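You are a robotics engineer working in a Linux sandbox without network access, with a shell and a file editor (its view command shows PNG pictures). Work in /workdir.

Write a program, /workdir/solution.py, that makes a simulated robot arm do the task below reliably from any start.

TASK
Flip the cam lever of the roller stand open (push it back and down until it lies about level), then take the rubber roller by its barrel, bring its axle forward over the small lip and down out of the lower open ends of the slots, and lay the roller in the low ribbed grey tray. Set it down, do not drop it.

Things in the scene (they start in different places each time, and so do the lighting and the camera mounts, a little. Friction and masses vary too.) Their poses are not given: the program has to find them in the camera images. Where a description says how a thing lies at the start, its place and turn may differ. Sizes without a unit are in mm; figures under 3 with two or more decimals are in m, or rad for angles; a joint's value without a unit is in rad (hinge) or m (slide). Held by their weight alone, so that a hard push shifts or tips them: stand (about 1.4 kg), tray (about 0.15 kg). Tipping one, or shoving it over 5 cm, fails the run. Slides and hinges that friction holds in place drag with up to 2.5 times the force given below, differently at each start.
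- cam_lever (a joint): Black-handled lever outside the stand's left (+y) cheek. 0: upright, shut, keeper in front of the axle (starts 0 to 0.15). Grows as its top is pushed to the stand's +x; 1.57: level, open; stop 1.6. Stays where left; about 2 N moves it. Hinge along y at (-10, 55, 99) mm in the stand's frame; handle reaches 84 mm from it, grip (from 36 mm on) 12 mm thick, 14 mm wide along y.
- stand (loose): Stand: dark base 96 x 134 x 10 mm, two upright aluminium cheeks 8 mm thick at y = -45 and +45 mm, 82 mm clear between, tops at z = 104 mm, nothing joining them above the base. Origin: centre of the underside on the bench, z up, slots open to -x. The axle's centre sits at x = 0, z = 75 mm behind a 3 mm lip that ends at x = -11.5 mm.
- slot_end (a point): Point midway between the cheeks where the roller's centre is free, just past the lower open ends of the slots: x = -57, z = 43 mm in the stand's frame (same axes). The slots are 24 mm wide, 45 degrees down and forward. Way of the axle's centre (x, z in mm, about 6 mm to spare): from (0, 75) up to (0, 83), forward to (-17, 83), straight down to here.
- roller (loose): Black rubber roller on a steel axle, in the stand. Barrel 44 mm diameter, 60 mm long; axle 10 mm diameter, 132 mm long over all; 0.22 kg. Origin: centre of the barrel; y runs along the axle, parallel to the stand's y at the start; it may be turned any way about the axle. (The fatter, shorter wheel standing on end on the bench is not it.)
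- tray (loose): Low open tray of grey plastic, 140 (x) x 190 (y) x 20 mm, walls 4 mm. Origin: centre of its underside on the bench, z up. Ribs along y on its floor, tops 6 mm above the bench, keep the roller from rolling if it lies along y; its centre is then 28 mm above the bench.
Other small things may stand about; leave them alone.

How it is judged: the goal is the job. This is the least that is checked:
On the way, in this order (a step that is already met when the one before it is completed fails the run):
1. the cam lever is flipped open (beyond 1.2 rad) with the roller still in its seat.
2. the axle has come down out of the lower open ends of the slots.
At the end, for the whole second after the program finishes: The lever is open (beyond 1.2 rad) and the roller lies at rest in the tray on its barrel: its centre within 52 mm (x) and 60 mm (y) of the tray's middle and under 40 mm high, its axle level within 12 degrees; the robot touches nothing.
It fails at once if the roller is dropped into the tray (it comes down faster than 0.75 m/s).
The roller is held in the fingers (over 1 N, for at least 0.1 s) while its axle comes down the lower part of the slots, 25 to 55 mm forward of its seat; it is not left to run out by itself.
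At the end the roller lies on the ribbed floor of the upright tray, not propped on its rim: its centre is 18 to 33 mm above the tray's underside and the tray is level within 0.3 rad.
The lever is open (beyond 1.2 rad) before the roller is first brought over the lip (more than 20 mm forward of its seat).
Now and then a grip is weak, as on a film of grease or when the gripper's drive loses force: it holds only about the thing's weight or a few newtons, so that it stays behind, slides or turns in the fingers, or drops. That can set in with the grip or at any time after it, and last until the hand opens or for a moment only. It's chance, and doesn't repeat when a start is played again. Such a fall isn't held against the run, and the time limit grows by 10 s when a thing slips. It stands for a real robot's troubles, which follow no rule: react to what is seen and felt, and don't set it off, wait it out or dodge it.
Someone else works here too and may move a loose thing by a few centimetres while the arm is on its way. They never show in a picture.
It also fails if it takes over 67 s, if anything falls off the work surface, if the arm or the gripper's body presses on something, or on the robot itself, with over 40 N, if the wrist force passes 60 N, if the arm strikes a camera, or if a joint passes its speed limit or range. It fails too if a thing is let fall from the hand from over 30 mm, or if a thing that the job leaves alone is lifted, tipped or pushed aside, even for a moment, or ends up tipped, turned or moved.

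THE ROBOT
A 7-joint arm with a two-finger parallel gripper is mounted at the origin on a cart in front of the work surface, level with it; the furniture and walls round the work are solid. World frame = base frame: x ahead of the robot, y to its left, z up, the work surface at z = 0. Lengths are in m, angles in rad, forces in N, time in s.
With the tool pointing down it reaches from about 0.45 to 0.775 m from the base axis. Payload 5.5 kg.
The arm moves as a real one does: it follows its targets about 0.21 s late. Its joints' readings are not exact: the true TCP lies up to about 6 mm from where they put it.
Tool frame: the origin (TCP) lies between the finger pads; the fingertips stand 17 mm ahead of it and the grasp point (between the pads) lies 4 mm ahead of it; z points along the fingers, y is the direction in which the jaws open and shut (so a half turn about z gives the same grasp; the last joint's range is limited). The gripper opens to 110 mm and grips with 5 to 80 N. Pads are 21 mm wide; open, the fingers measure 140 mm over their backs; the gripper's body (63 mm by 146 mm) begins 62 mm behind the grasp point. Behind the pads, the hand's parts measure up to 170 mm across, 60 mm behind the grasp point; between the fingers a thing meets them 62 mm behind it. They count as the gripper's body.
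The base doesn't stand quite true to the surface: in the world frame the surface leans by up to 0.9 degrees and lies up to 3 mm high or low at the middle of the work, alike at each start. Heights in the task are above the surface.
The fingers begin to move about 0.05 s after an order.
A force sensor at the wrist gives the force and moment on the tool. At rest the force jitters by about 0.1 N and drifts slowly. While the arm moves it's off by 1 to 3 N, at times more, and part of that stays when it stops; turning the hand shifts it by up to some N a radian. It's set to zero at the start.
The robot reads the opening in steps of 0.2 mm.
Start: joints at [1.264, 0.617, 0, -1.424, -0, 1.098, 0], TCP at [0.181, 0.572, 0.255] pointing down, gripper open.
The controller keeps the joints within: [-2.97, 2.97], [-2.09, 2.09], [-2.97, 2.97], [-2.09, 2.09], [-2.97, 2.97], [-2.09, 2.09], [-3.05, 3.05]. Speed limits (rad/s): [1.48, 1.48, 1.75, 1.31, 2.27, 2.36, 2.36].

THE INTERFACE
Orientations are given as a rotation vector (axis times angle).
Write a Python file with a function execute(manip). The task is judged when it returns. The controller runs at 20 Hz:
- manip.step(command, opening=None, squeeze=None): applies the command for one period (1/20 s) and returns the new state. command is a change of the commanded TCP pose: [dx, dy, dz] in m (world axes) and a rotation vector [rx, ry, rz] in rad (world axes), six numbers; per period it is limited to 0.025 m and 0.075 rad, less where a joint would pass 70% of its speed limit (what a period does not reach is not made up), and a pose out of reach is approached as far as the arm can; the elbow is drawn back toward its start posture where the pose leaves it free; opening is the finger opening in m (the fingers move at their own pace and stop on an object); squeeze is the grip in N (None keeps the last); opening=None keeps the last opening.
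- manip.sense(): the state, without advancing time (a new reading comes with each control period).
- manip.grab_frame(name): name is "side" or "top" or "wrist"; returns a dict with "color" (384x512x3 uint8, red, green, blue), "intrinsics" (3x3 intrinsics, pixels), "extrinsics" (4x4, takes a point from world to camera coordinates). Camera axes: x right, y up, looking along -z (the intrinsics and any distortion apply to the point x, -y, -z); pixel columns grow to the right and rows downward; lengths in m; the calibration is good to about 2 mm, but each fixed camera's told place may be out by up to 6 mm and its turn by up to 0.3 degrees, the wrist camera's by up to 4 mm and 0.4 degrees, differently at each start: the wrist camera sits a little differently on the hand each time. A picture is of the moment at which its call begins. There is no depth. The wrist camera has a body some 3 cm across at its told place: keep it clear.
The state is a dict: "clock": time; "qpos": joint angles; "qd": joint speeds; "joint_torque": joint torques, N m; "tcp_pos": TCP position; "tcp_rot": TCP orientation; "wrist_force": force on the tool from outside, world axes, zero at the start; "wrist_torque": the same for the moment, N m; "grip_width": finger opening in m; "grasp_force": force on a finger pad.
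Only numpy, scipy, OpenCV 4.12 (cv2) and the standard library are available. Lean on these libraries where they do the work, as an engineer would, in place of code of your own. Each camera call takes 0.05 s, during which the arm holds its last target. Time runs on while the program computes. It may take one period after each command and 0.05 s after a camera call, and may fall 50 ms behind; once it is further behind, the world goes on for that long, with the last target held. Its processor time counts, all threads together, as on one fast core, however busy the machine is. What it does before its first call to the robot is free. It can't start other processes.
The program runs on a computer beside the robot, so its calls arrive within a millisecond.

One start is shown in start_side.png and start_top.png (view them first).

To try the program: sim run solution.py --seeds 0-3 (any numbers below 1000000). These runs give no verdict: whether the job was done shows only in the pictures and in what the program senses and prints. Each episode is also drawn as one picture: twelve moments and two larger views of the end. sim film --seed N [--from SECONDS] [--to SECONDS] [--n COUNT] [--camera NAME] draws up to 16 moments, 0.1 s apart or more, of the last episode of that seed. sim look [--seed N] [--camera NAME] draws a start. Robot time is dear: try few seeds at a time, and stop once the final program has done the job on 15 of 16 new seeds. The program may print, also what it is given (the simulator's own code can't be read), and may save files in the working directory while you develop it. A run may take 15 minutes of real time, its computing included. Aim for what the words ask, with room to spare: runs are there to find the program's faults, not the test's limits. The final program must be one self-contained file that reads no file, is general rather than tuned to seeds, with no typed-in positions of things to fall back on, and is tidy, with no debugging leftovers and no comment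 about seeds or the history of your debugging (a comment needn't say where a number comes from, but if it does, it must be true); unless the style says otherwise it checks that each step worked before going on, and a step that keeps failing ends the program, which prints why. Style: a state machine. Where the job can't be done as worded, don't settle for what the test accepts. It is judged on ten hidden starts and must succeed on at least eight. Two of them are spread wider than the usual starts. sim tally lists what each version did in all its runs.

View /workdir/start_side.png

View /workdir/start_top.png

```bash
cd /workdir; ls -la; sim --help; sim run --help; sim look --help; sim film --help; nproc; python3 -V
```

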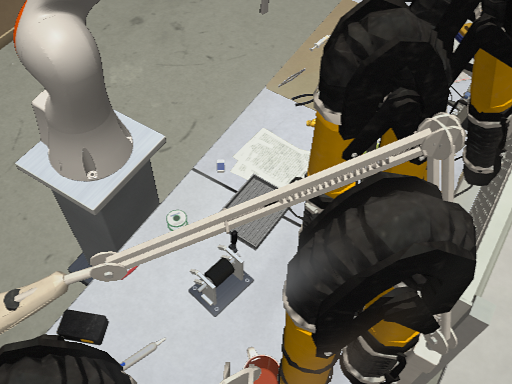

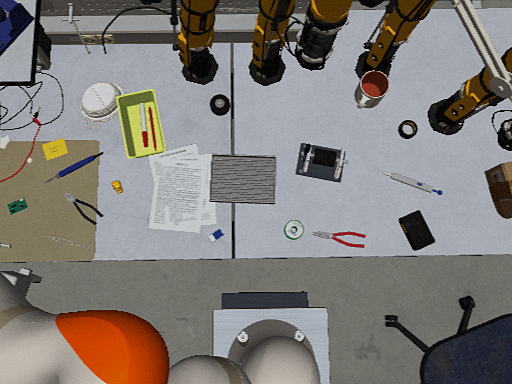

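```text
total 648
drwxr-xr-x  3 agent agent   4096 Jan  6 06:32 .
drwxr-xr-x 23 root  root    4096 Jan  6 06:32 ..
drwxr-xr-x  2 agent agent   4096 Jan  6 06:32 pics
-rw-r--r--  1 agent agent 285160 Jan  1  1970 start_side.png
-rw-r--r--  1 agent agent 363370 Jan  1  1970 start_top.png
usage: sim [-h] {run,look,film,tally} ...

positional arguments:
  {run,look,film,tally}

options:
  -h, --help            show this help message and exit
usage: sim run [-h] [--seeds SEEDS] [--film] program

positional arguments:
  program

options:
  -h, --help     show this help message and exit
  --seeds SEEDS
  --film
usage: sim look [-h] [--seed SEED] [--camera CAMERA]

options:
  -h, --help       show this help message and exit
  --seed SEED
  --camera CAMERA
usage: sim film [-h] [--seed SEED] [--from START] [--to STOP] [--n N]
                [--camera CAMERA]

options:
  -h, --help       show this help message and exit
  --seed SEED
  --from START
  --to STOP
  --n N
  --camera CAMERA
4
Python 3.13.15
```

```bash
cd /workdir; for s in 0 1 2 3 4 5 6 7; do sim look --seed $s --camera top; done; sim look --seed 0 --camera wrist; sim look --seed 0; ls pics; python3 -c "import cv2,scipy,numpy;print(cv2.__version__,scipy.__version__,numpy.__version__)"; python3 -c "import matplotlib"; sim tally
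```

```text
picture: /workdir/pics/look_1.png
picture: /workdir/pics/look_2.png
picture: /workdir/pics/look_3.png
picture: /workdir/pics/look_4.png
picture: /workdir/pics/look_5.png
picture: /workdir/pics/look_6.png
picture: /workdir/pics/look_7.png
picture: /workdir/pics/look_8.png
picture: /workdir/pics/look_9.png
picture: /workdir/pics/look_10.png
look_1.png
look_10.png
look_2.png
look_3.png
look_4.png
look_5.png
look_6.png
look_7.png
look_8.png
look_9.png
4.12.0 1.16.1 2.3.5
no runs yet
Traceback (most recent call last):
  File "<string>", line 1, in <module>
    import matplotlib
ModuleNotFoundError: No module named 'matplotlib'
```

```bash
cd /workdir; python3 -c "
import cv2,numpy as np
ims=[cv2.imread(f'pics/look_{i}.png') for i in range(1,11)]
print([i.shape for i in ims])
cv2.imwrite('m.png',np.vstack([np.hstack(ims[i:i+3]) for i in (0,3,6)]))
"
```

View /workdir/m.png

View /workdir/pics/look_10.png

```text
[(384, 512, 3), (384, 512, 3), (384, 512, 3), (384, 512, 3), (384, 512, 3), (384, 512, 3), (384, 512, 3), (384, 512, 3), (384, 512, 3), (384, 512, 3)]
```

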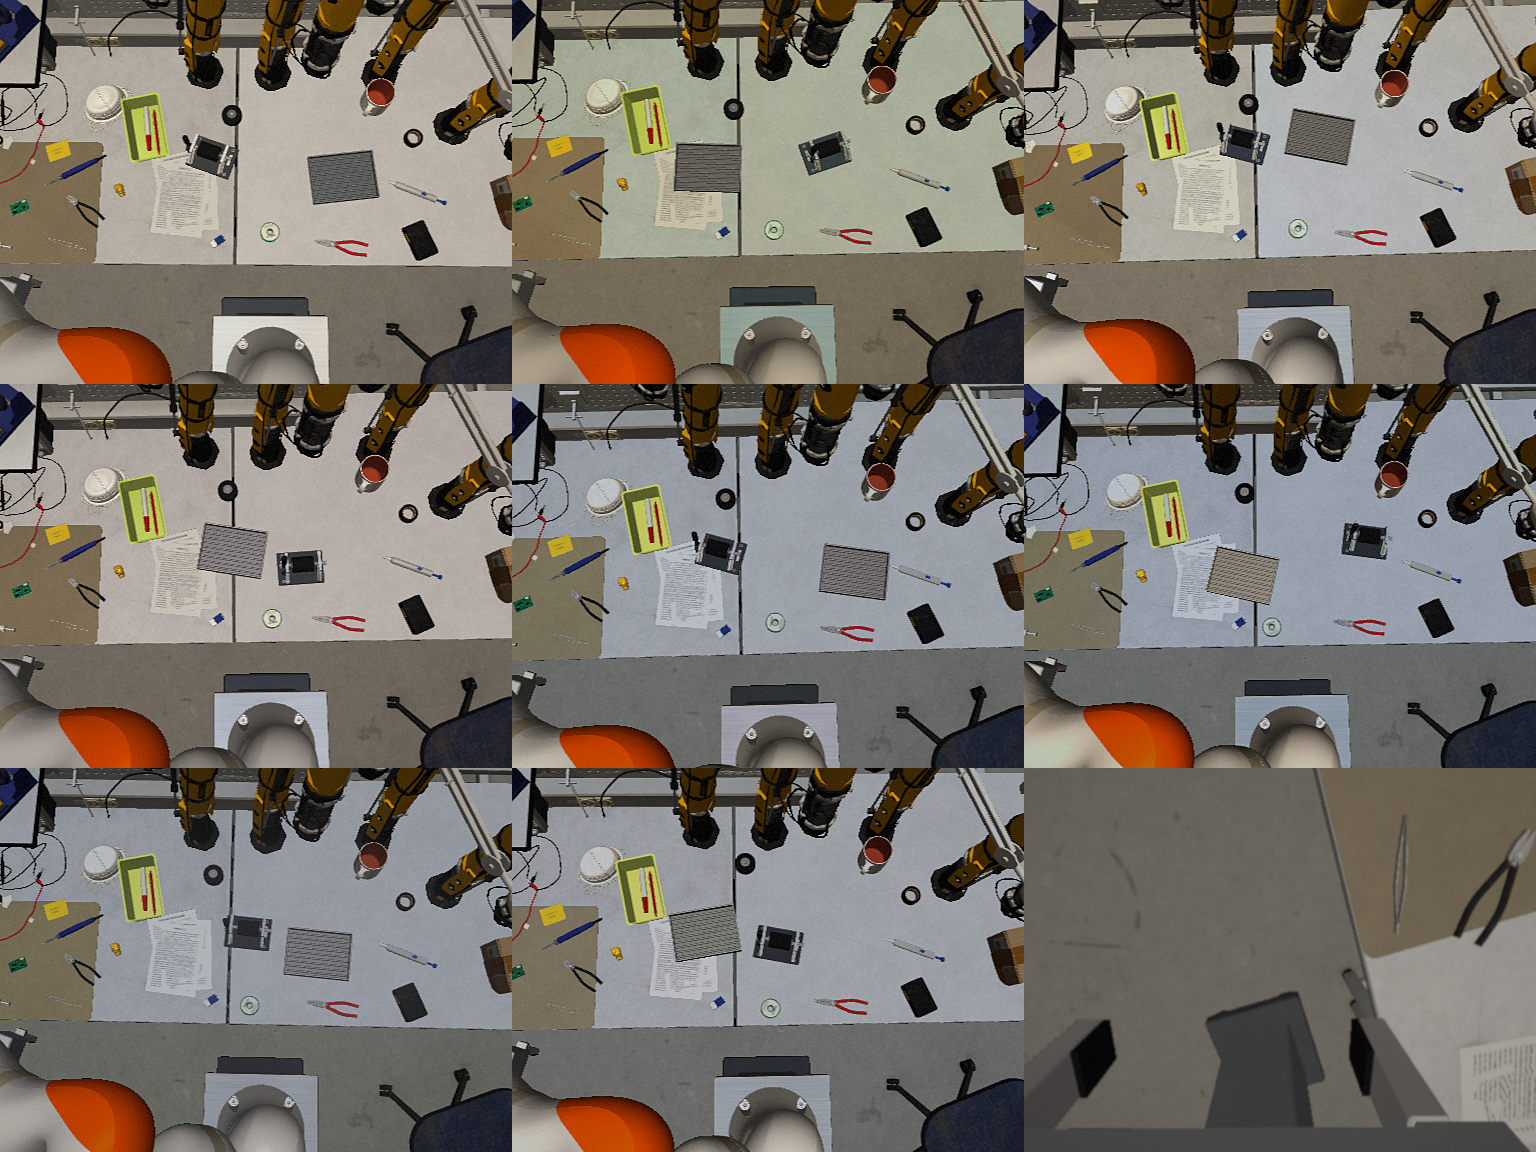

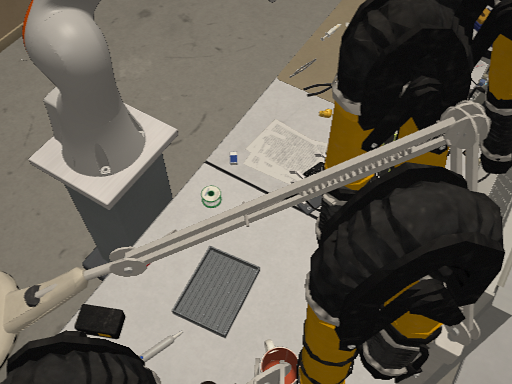

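```bash
cd /workdir; mkdir -p d; cat > probe.py <<'E'
import numpy as np, pickle
def execute(m):
    np.set_printoptions(precision=4,suppress=True)
    s=m.sense(); print(s)
    out={}
    for n in ('top','side','wrist'):
        f=m.grab_frame(n); out[n]=f
        print(n,{k:v for k,v in f.items() if k!='color'}); print(np.linalg.inv(f['extrinsics']))
    out['s']=s
    pickle.dump(out,open('d/p0.pkl','wb'))
E
sim run probe.py --seeds 0
```

```text
seed 0: ran (1.45 s)
  peaks (forces smoothed over 0.04 s; joint_speed as a share of its limit): {'wrist_N': 0.03, 'joint_speed': 0.0}
  printed:
    {'clock': 0.0, 'qpos': array([ 1.264 ,  0.6173,  0.0001, -1.4244, -0.    ,  1.0982,  0.0001]), 'qd': array([-0.0022, -0.0008, -0.0016, -0.0002,  0.0006,  0.003 ,  0.0002]), 'joint_torque': array([ -0.498 , -60.2969,  -0.5994,  24.6452,  -0.6597,   0.0071,
             0.0282]), 'tcp_pos': array([0.1812, 0.572 , 0.2545]), 'tcp_rot': array([-1.8551,  2.5337,  0.0016]), 'wrist_force': array([0., 0., 0.]), 'wrist_torque': array([-0.0023, -0.0015, -0.0035]), 'grasp_force': 0.0, 'grip_width': 0.110425}
    top {'intrinsics': array([[480.3247,   0.    , 255.0125],
           [  0.    , 480.3247, 184.5574],
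           [  0.    ,   0.    ,   1.    ]]), 'extrinsics': array([[ 0.0026, -1.    ,  0.0025,  0.0429],
           [ 0.9845,  0.003 ,  0.1755, -0.5146],
           [-0.1755,  0.002 ,  0.9845, -1.308 ],
           [ 0.    ,  0.    ,  0.    ,  1.    ]])}
    [[ 0.0026  0.9845 -0.1755  0.2769]
     [-1.      0.003   0.002   0.0471]
     [ 0.0025  0.1755  0.9845  1.3779]
     [ 0.      0.      0.      1.    ]]
    side {'intrinsics': array([[520.1429,   0.    , 246.8322],
           [  0.    , 520.1429, 195.4768],
           [  0.    ,   0.    ,   1.    ]]), 'extrinsics': array([[ 0.8454,  0.5338, -0.0194, -0.4178],
           [-0.4304,  0.7023,  0.567 ,  0.1477],
           [ 0.3162, -0.471 ,  0.8235, -1.5211],
           [ 0.    ,  0.    ,  0.    ,  1.    ]])}
    [[ 0.8454 -0.4304  0.3162  0.8979]
     [ 0.5338  0.7023 -0.471  -0.5971]
     [-0.0194  0.567   0.8235  1.1608]
     [ 0.      0.      0.      1.    ]]
    wrist {'intrinsics': array([[332.6855,   0.    , 251.3501],
           [  0.    , 332.6855, 192.804 ],
           [  0.    ,   0.    ,   1.    ]]), 'extrinsics': array([[ 0.9531, -0.3028, -0.0007, -0.0206],
           [ 0.2874,  0.9053, -0.313 , -0.5288],
           [ 0.0954,  0.2981,  0.9498, -0.5703],
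           [ 0.    ,  0.    ,  0.    ,  1.    ]])}
    [[ 0.9531  0.2874  0.0954  0.226 ]
     [-0.3028  0.9053  0.2981  0.6425]
     [-0.0007 -0.313   0.9498  0.3762]
     [ 0.      0.      0.      1.    ]]
1 run
```

```bash
cd /workdir; mkdir -p tops; for s in $(seq 0 39); do p=$(sim look --seed $s --camera top | sed 's/picture: //'); mv $p tops/$s.png; done; python3 -c "
import cv2,numpy as np
ims=[cv2.imread(f'tops/{i}.png')[80:250,140:420] for i in range(40)]
cv2.imwrite('m.png',np.vstack([np.hstack(ims[i:i+5]) for i in range(0,40,5)]))
cv2.imwrite('m2.png',cv2.resize(np.vstack([np.hstack(ims[i:i+2]) for i in range(0,6,2)]),None,fx=3,fy=3,interpolation=cv2.INTER_CUBIC))
"
```

View /workdir/m.png

View /workdir/m2.png

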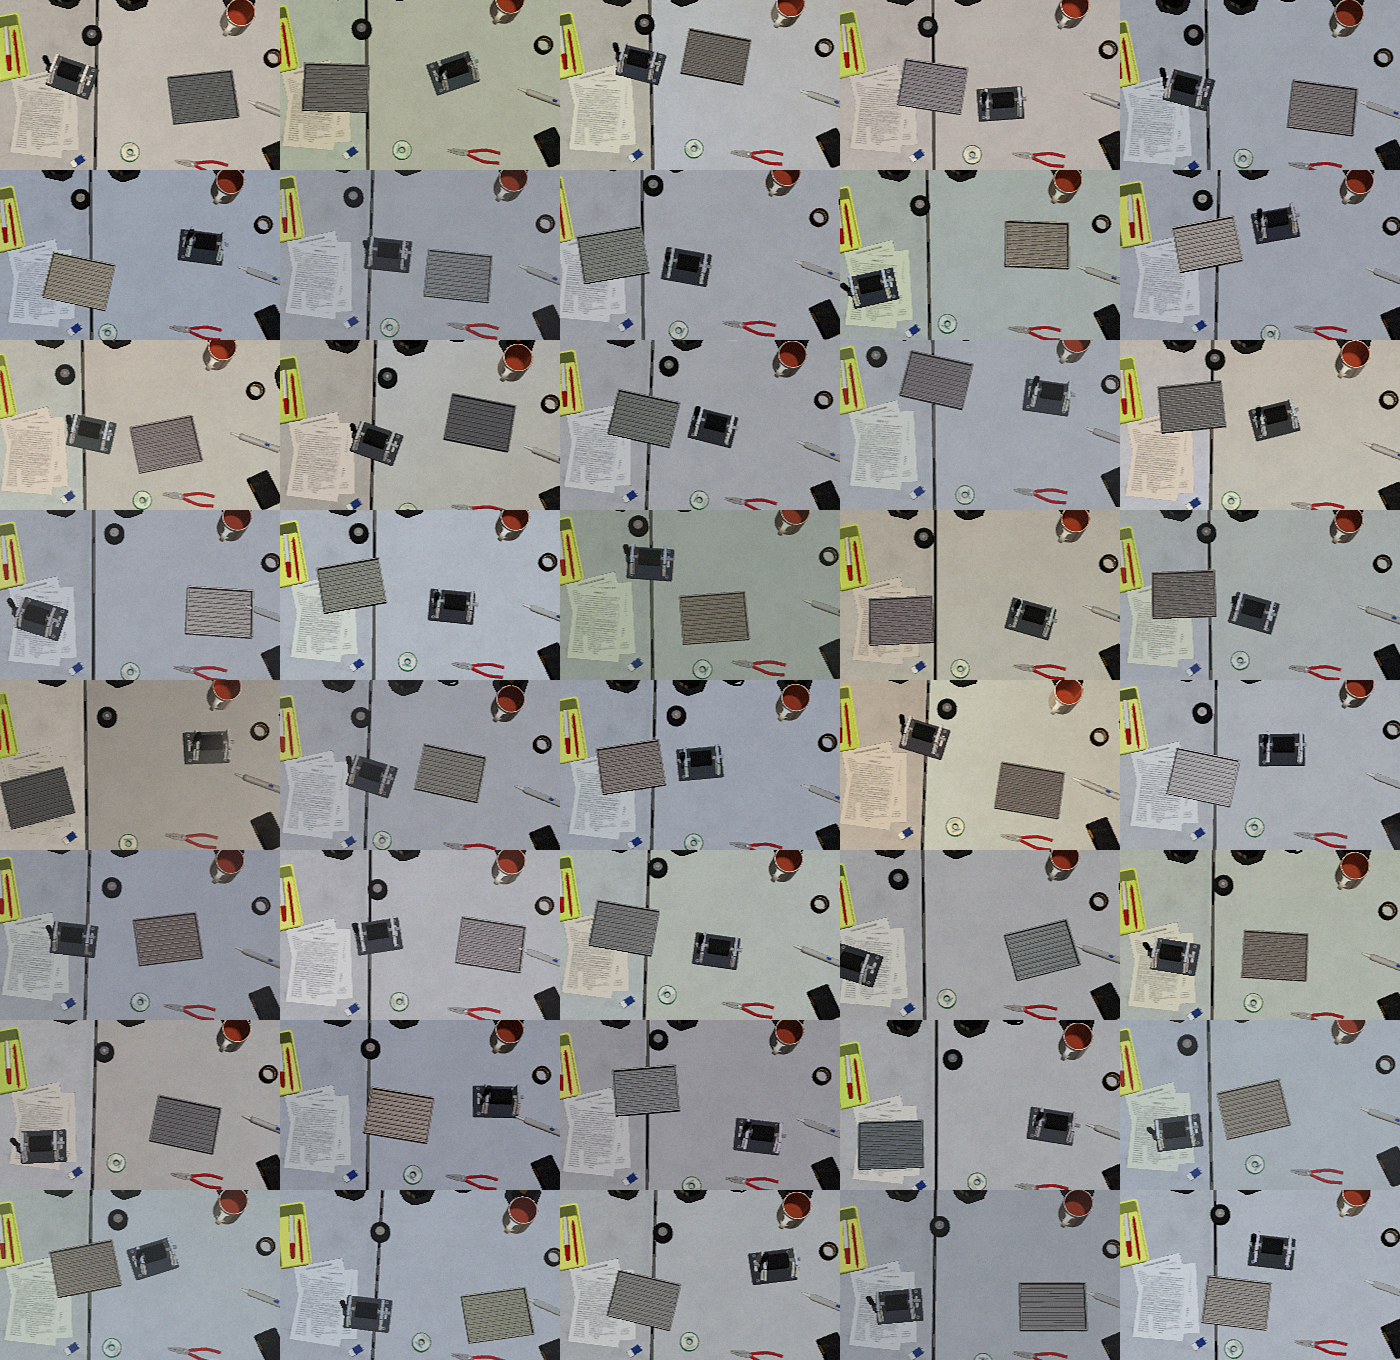

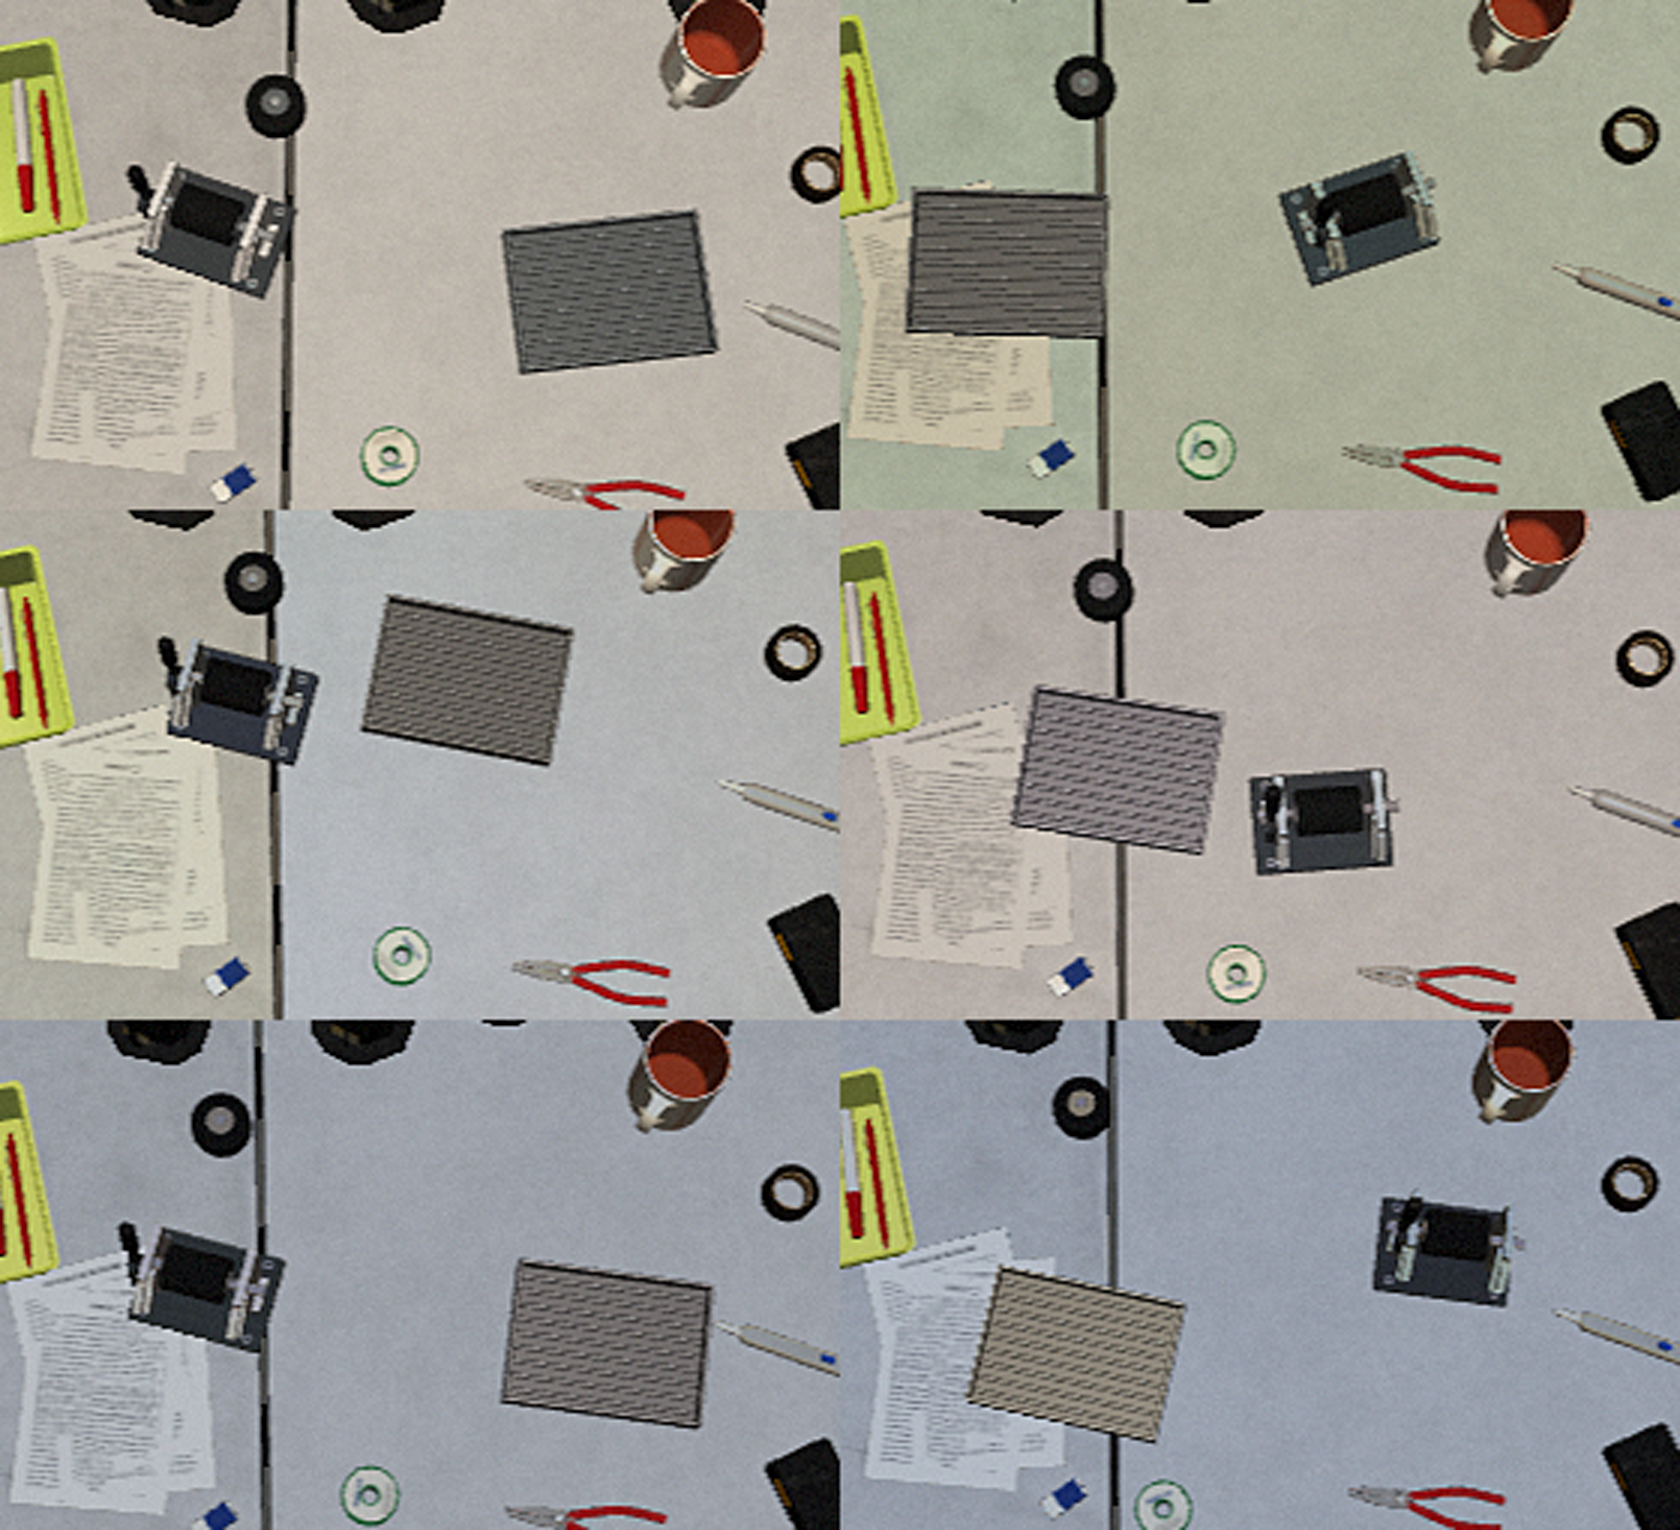

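```bash
cd /workdir; cat > probe.py <<'E'
import numpy as np, pickle
from scipy.spatial.transform import Rotation as R
def back(f,u,v,z):
    T=np.linalg.inv(f['extrinsics']);K=f['intrinsics']
    d=T[:3,:3]@np.array([(u-K[0,2])/K[0,0],-(v-K[1,2])/K[1,1],-1]);return T[:3,3]+d*(z-T[2,3])/d[2]
def ori(yaw):
    return R.from_euler('z',yaw)*R.from_matrix(np.array([[0,-1,0],[-1,0,0],[0,0,-1.]]))
def execute(m):
    np.set_printoptions(precision=4,suppress=True)
    s=m.sense(); cur=[s['tcp_pos'].copy(),R.from_rotvec(s['tcp_rot'])]
    log=[];fr=[]
    def go(p,r,v=0.3,op=None):
        p0,r0=cur; d=p-p0; w=(r*r0.inv()).as_rotvec()
        n=int(max(np.linalg.norm(d)/v,np.linalg.norm(w)/0.8,0.3)*20*1.5)
        ss=np.linspace(0,1,n+1);ss=ss*ss*(3-2*ss)
        for a in np.diff(ss): log.append(m.step(np.r_[d*a,w*a],opening=op))
        for i in range(14): s=m.step(np.zeros(6));log.append(s)
        cur[:]=p,r
        print(round(s['clock'],2),'err',s['tcp_pos']-p,(R.from_rotvec(s['tcp_rot'])*r.inv()).as_rotvec(),s['wrist_force'],s['qpos'],s['grip_width'])
        fr.append((m.grab_frame('wrist'),m.sense(),m.grab_frame('top')))
    f=m.grab_frame('top'); c=back(f,209,154.5,0.085); t=back(f,343,177.5,0.015); print(c,t)
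    yaw=-0.33; r=ori(yaw); Z=R.from_euler('z',yaw)
    b=np.array([c[0],c[1],0])
    go(b+Z.apply([0,0,.26]),r)
    go(b+Z.apply([-.07,0,.24]),r)
    go(b+Z.apply([-.02,-.08,.23]),r)
    go(b+Z.apply([-.05,.055,.22]),r,op=0.0)
    go(b+Z.apply([-.05,.055,.22]),r,op=0.044)
    go(b+Z.apply([0,0,.22]),r,op=0.075)
    go(b+Z.apply([0,0,.24]),ori(yaw-1.57))
    go(np.r_[t[:2],0.22],ori(0.1))
    go(np.r_[t[:2],0.12],ori(0.1))
    pickle.dump((f,fr,log),open('d/p1.pkl','wb'))
E
sim run probe.py --seeds 0; python3 -c "
import cv2,numpy as np,pickle
f,fr,log=pickle.load(open('d/p1.pkl','rb'))
ims=[a[0]['color'][...,::-1] for a in fr]
cv2.imwrite('m.png',np.vstack([np.hstack(ims[i:i+3]) for i in (0,3,6)]))"; ls pics
```

View /workdir/m.png

```text
seed 0: ran (20.95 s)
  peaks (forces smoothed over 0.04 s; joint_speed as a share of its limit): {'wrist_N': 2.72, 'joint_speed': 0.44}
  printed:
    [0.5914 0.1719 0.085 ] [ 0.5414 -0.21    0.015 ]
    3.6 err [-0.  0. -0.] [-0.0001  0.      0.    ] [-0.153   0.1971 -0.1642] [ 0.3256  0.6478 -0.0674 -1.3591  0.0448  1.1362 -0.9878] 0.110425
    4.85 err [ 0. -0.  0.] [-0.0001 -0.      0.    ] [ 0.0204 -0.0523 -0.0932] [ 0.3825  0.5525 -0.0389 -1.5745  0.0239  1.0151 -0.904 ] 0.110425
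    6.1 err [-0.  0. -0.] [-0.0001  0.      0.0001] [ 0.0442  0.3838 -0.0269] [ 0.2151  0.5574 -0.0407 -1.5961  0.0257  0.9886 -1.0745] 0.110425
    7.55 err [-0.     -0.0001 -0.    ] [-0.0001  0.0001 -0.    ] [ 0.1763  0.0421 -0.092 ] [ 0.4096  0.6813 -0.009  -1.4125  0.0065  1.048  -0.8415] 0.000525
    8.8 err [ 0. -0.  0.] [-0.0001 -0.0001  0.    ] [ 0.176   0.0179 -0.0888] [ 0.4076  0.6813 -0.0059 -1.4123  0.0042  1.048  -0.8398] 0.043925
    10.05 err [0. 0. 0.] [-0.0001 -0.0001 -0.    ] [-0.1335 -0.0162 -0.0267] [ 0.2894  0.6914 -0.0102 -1.3946  0.0073  1.0557 -0.9628] 0.075075
    13.75 err [ 0.     -0.0001 -0.    ] [ 0.      0.0001 -0.    ] [ 0.4476 -1.0062 -0.0875] [ 0.3953  0.6746 -0.1772 -1.378   0.1239  1.0999  0.5291] 0.075075
    18.25 err [-0. -0. -0.] [-0.0001 -0.      0.0001] [-0.5212  0.3082  0.0567] [-0.463   0.6228  0.1353 -1.5208 -0.0935  1.0043 -1.9734] 0.075075
    19.55 err [-0.  0. -0.] [-0.      0.0001  0.    ] [-0.4708  0.1632 -0.0684] [-0.4228  0.7677  0.0767 -1.5664 -0.0736  0.8103 -1.9877] 0.075075
seed 0 drawn, picture: /workdir/pics/film_2_0.png
1 run
film_2_0.png
look_1.png
look_10.png
look_2.png
look_3.png
look_4.png
look_5.png
look_6.png
look_7.png
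look_8.png
look_9.png
```

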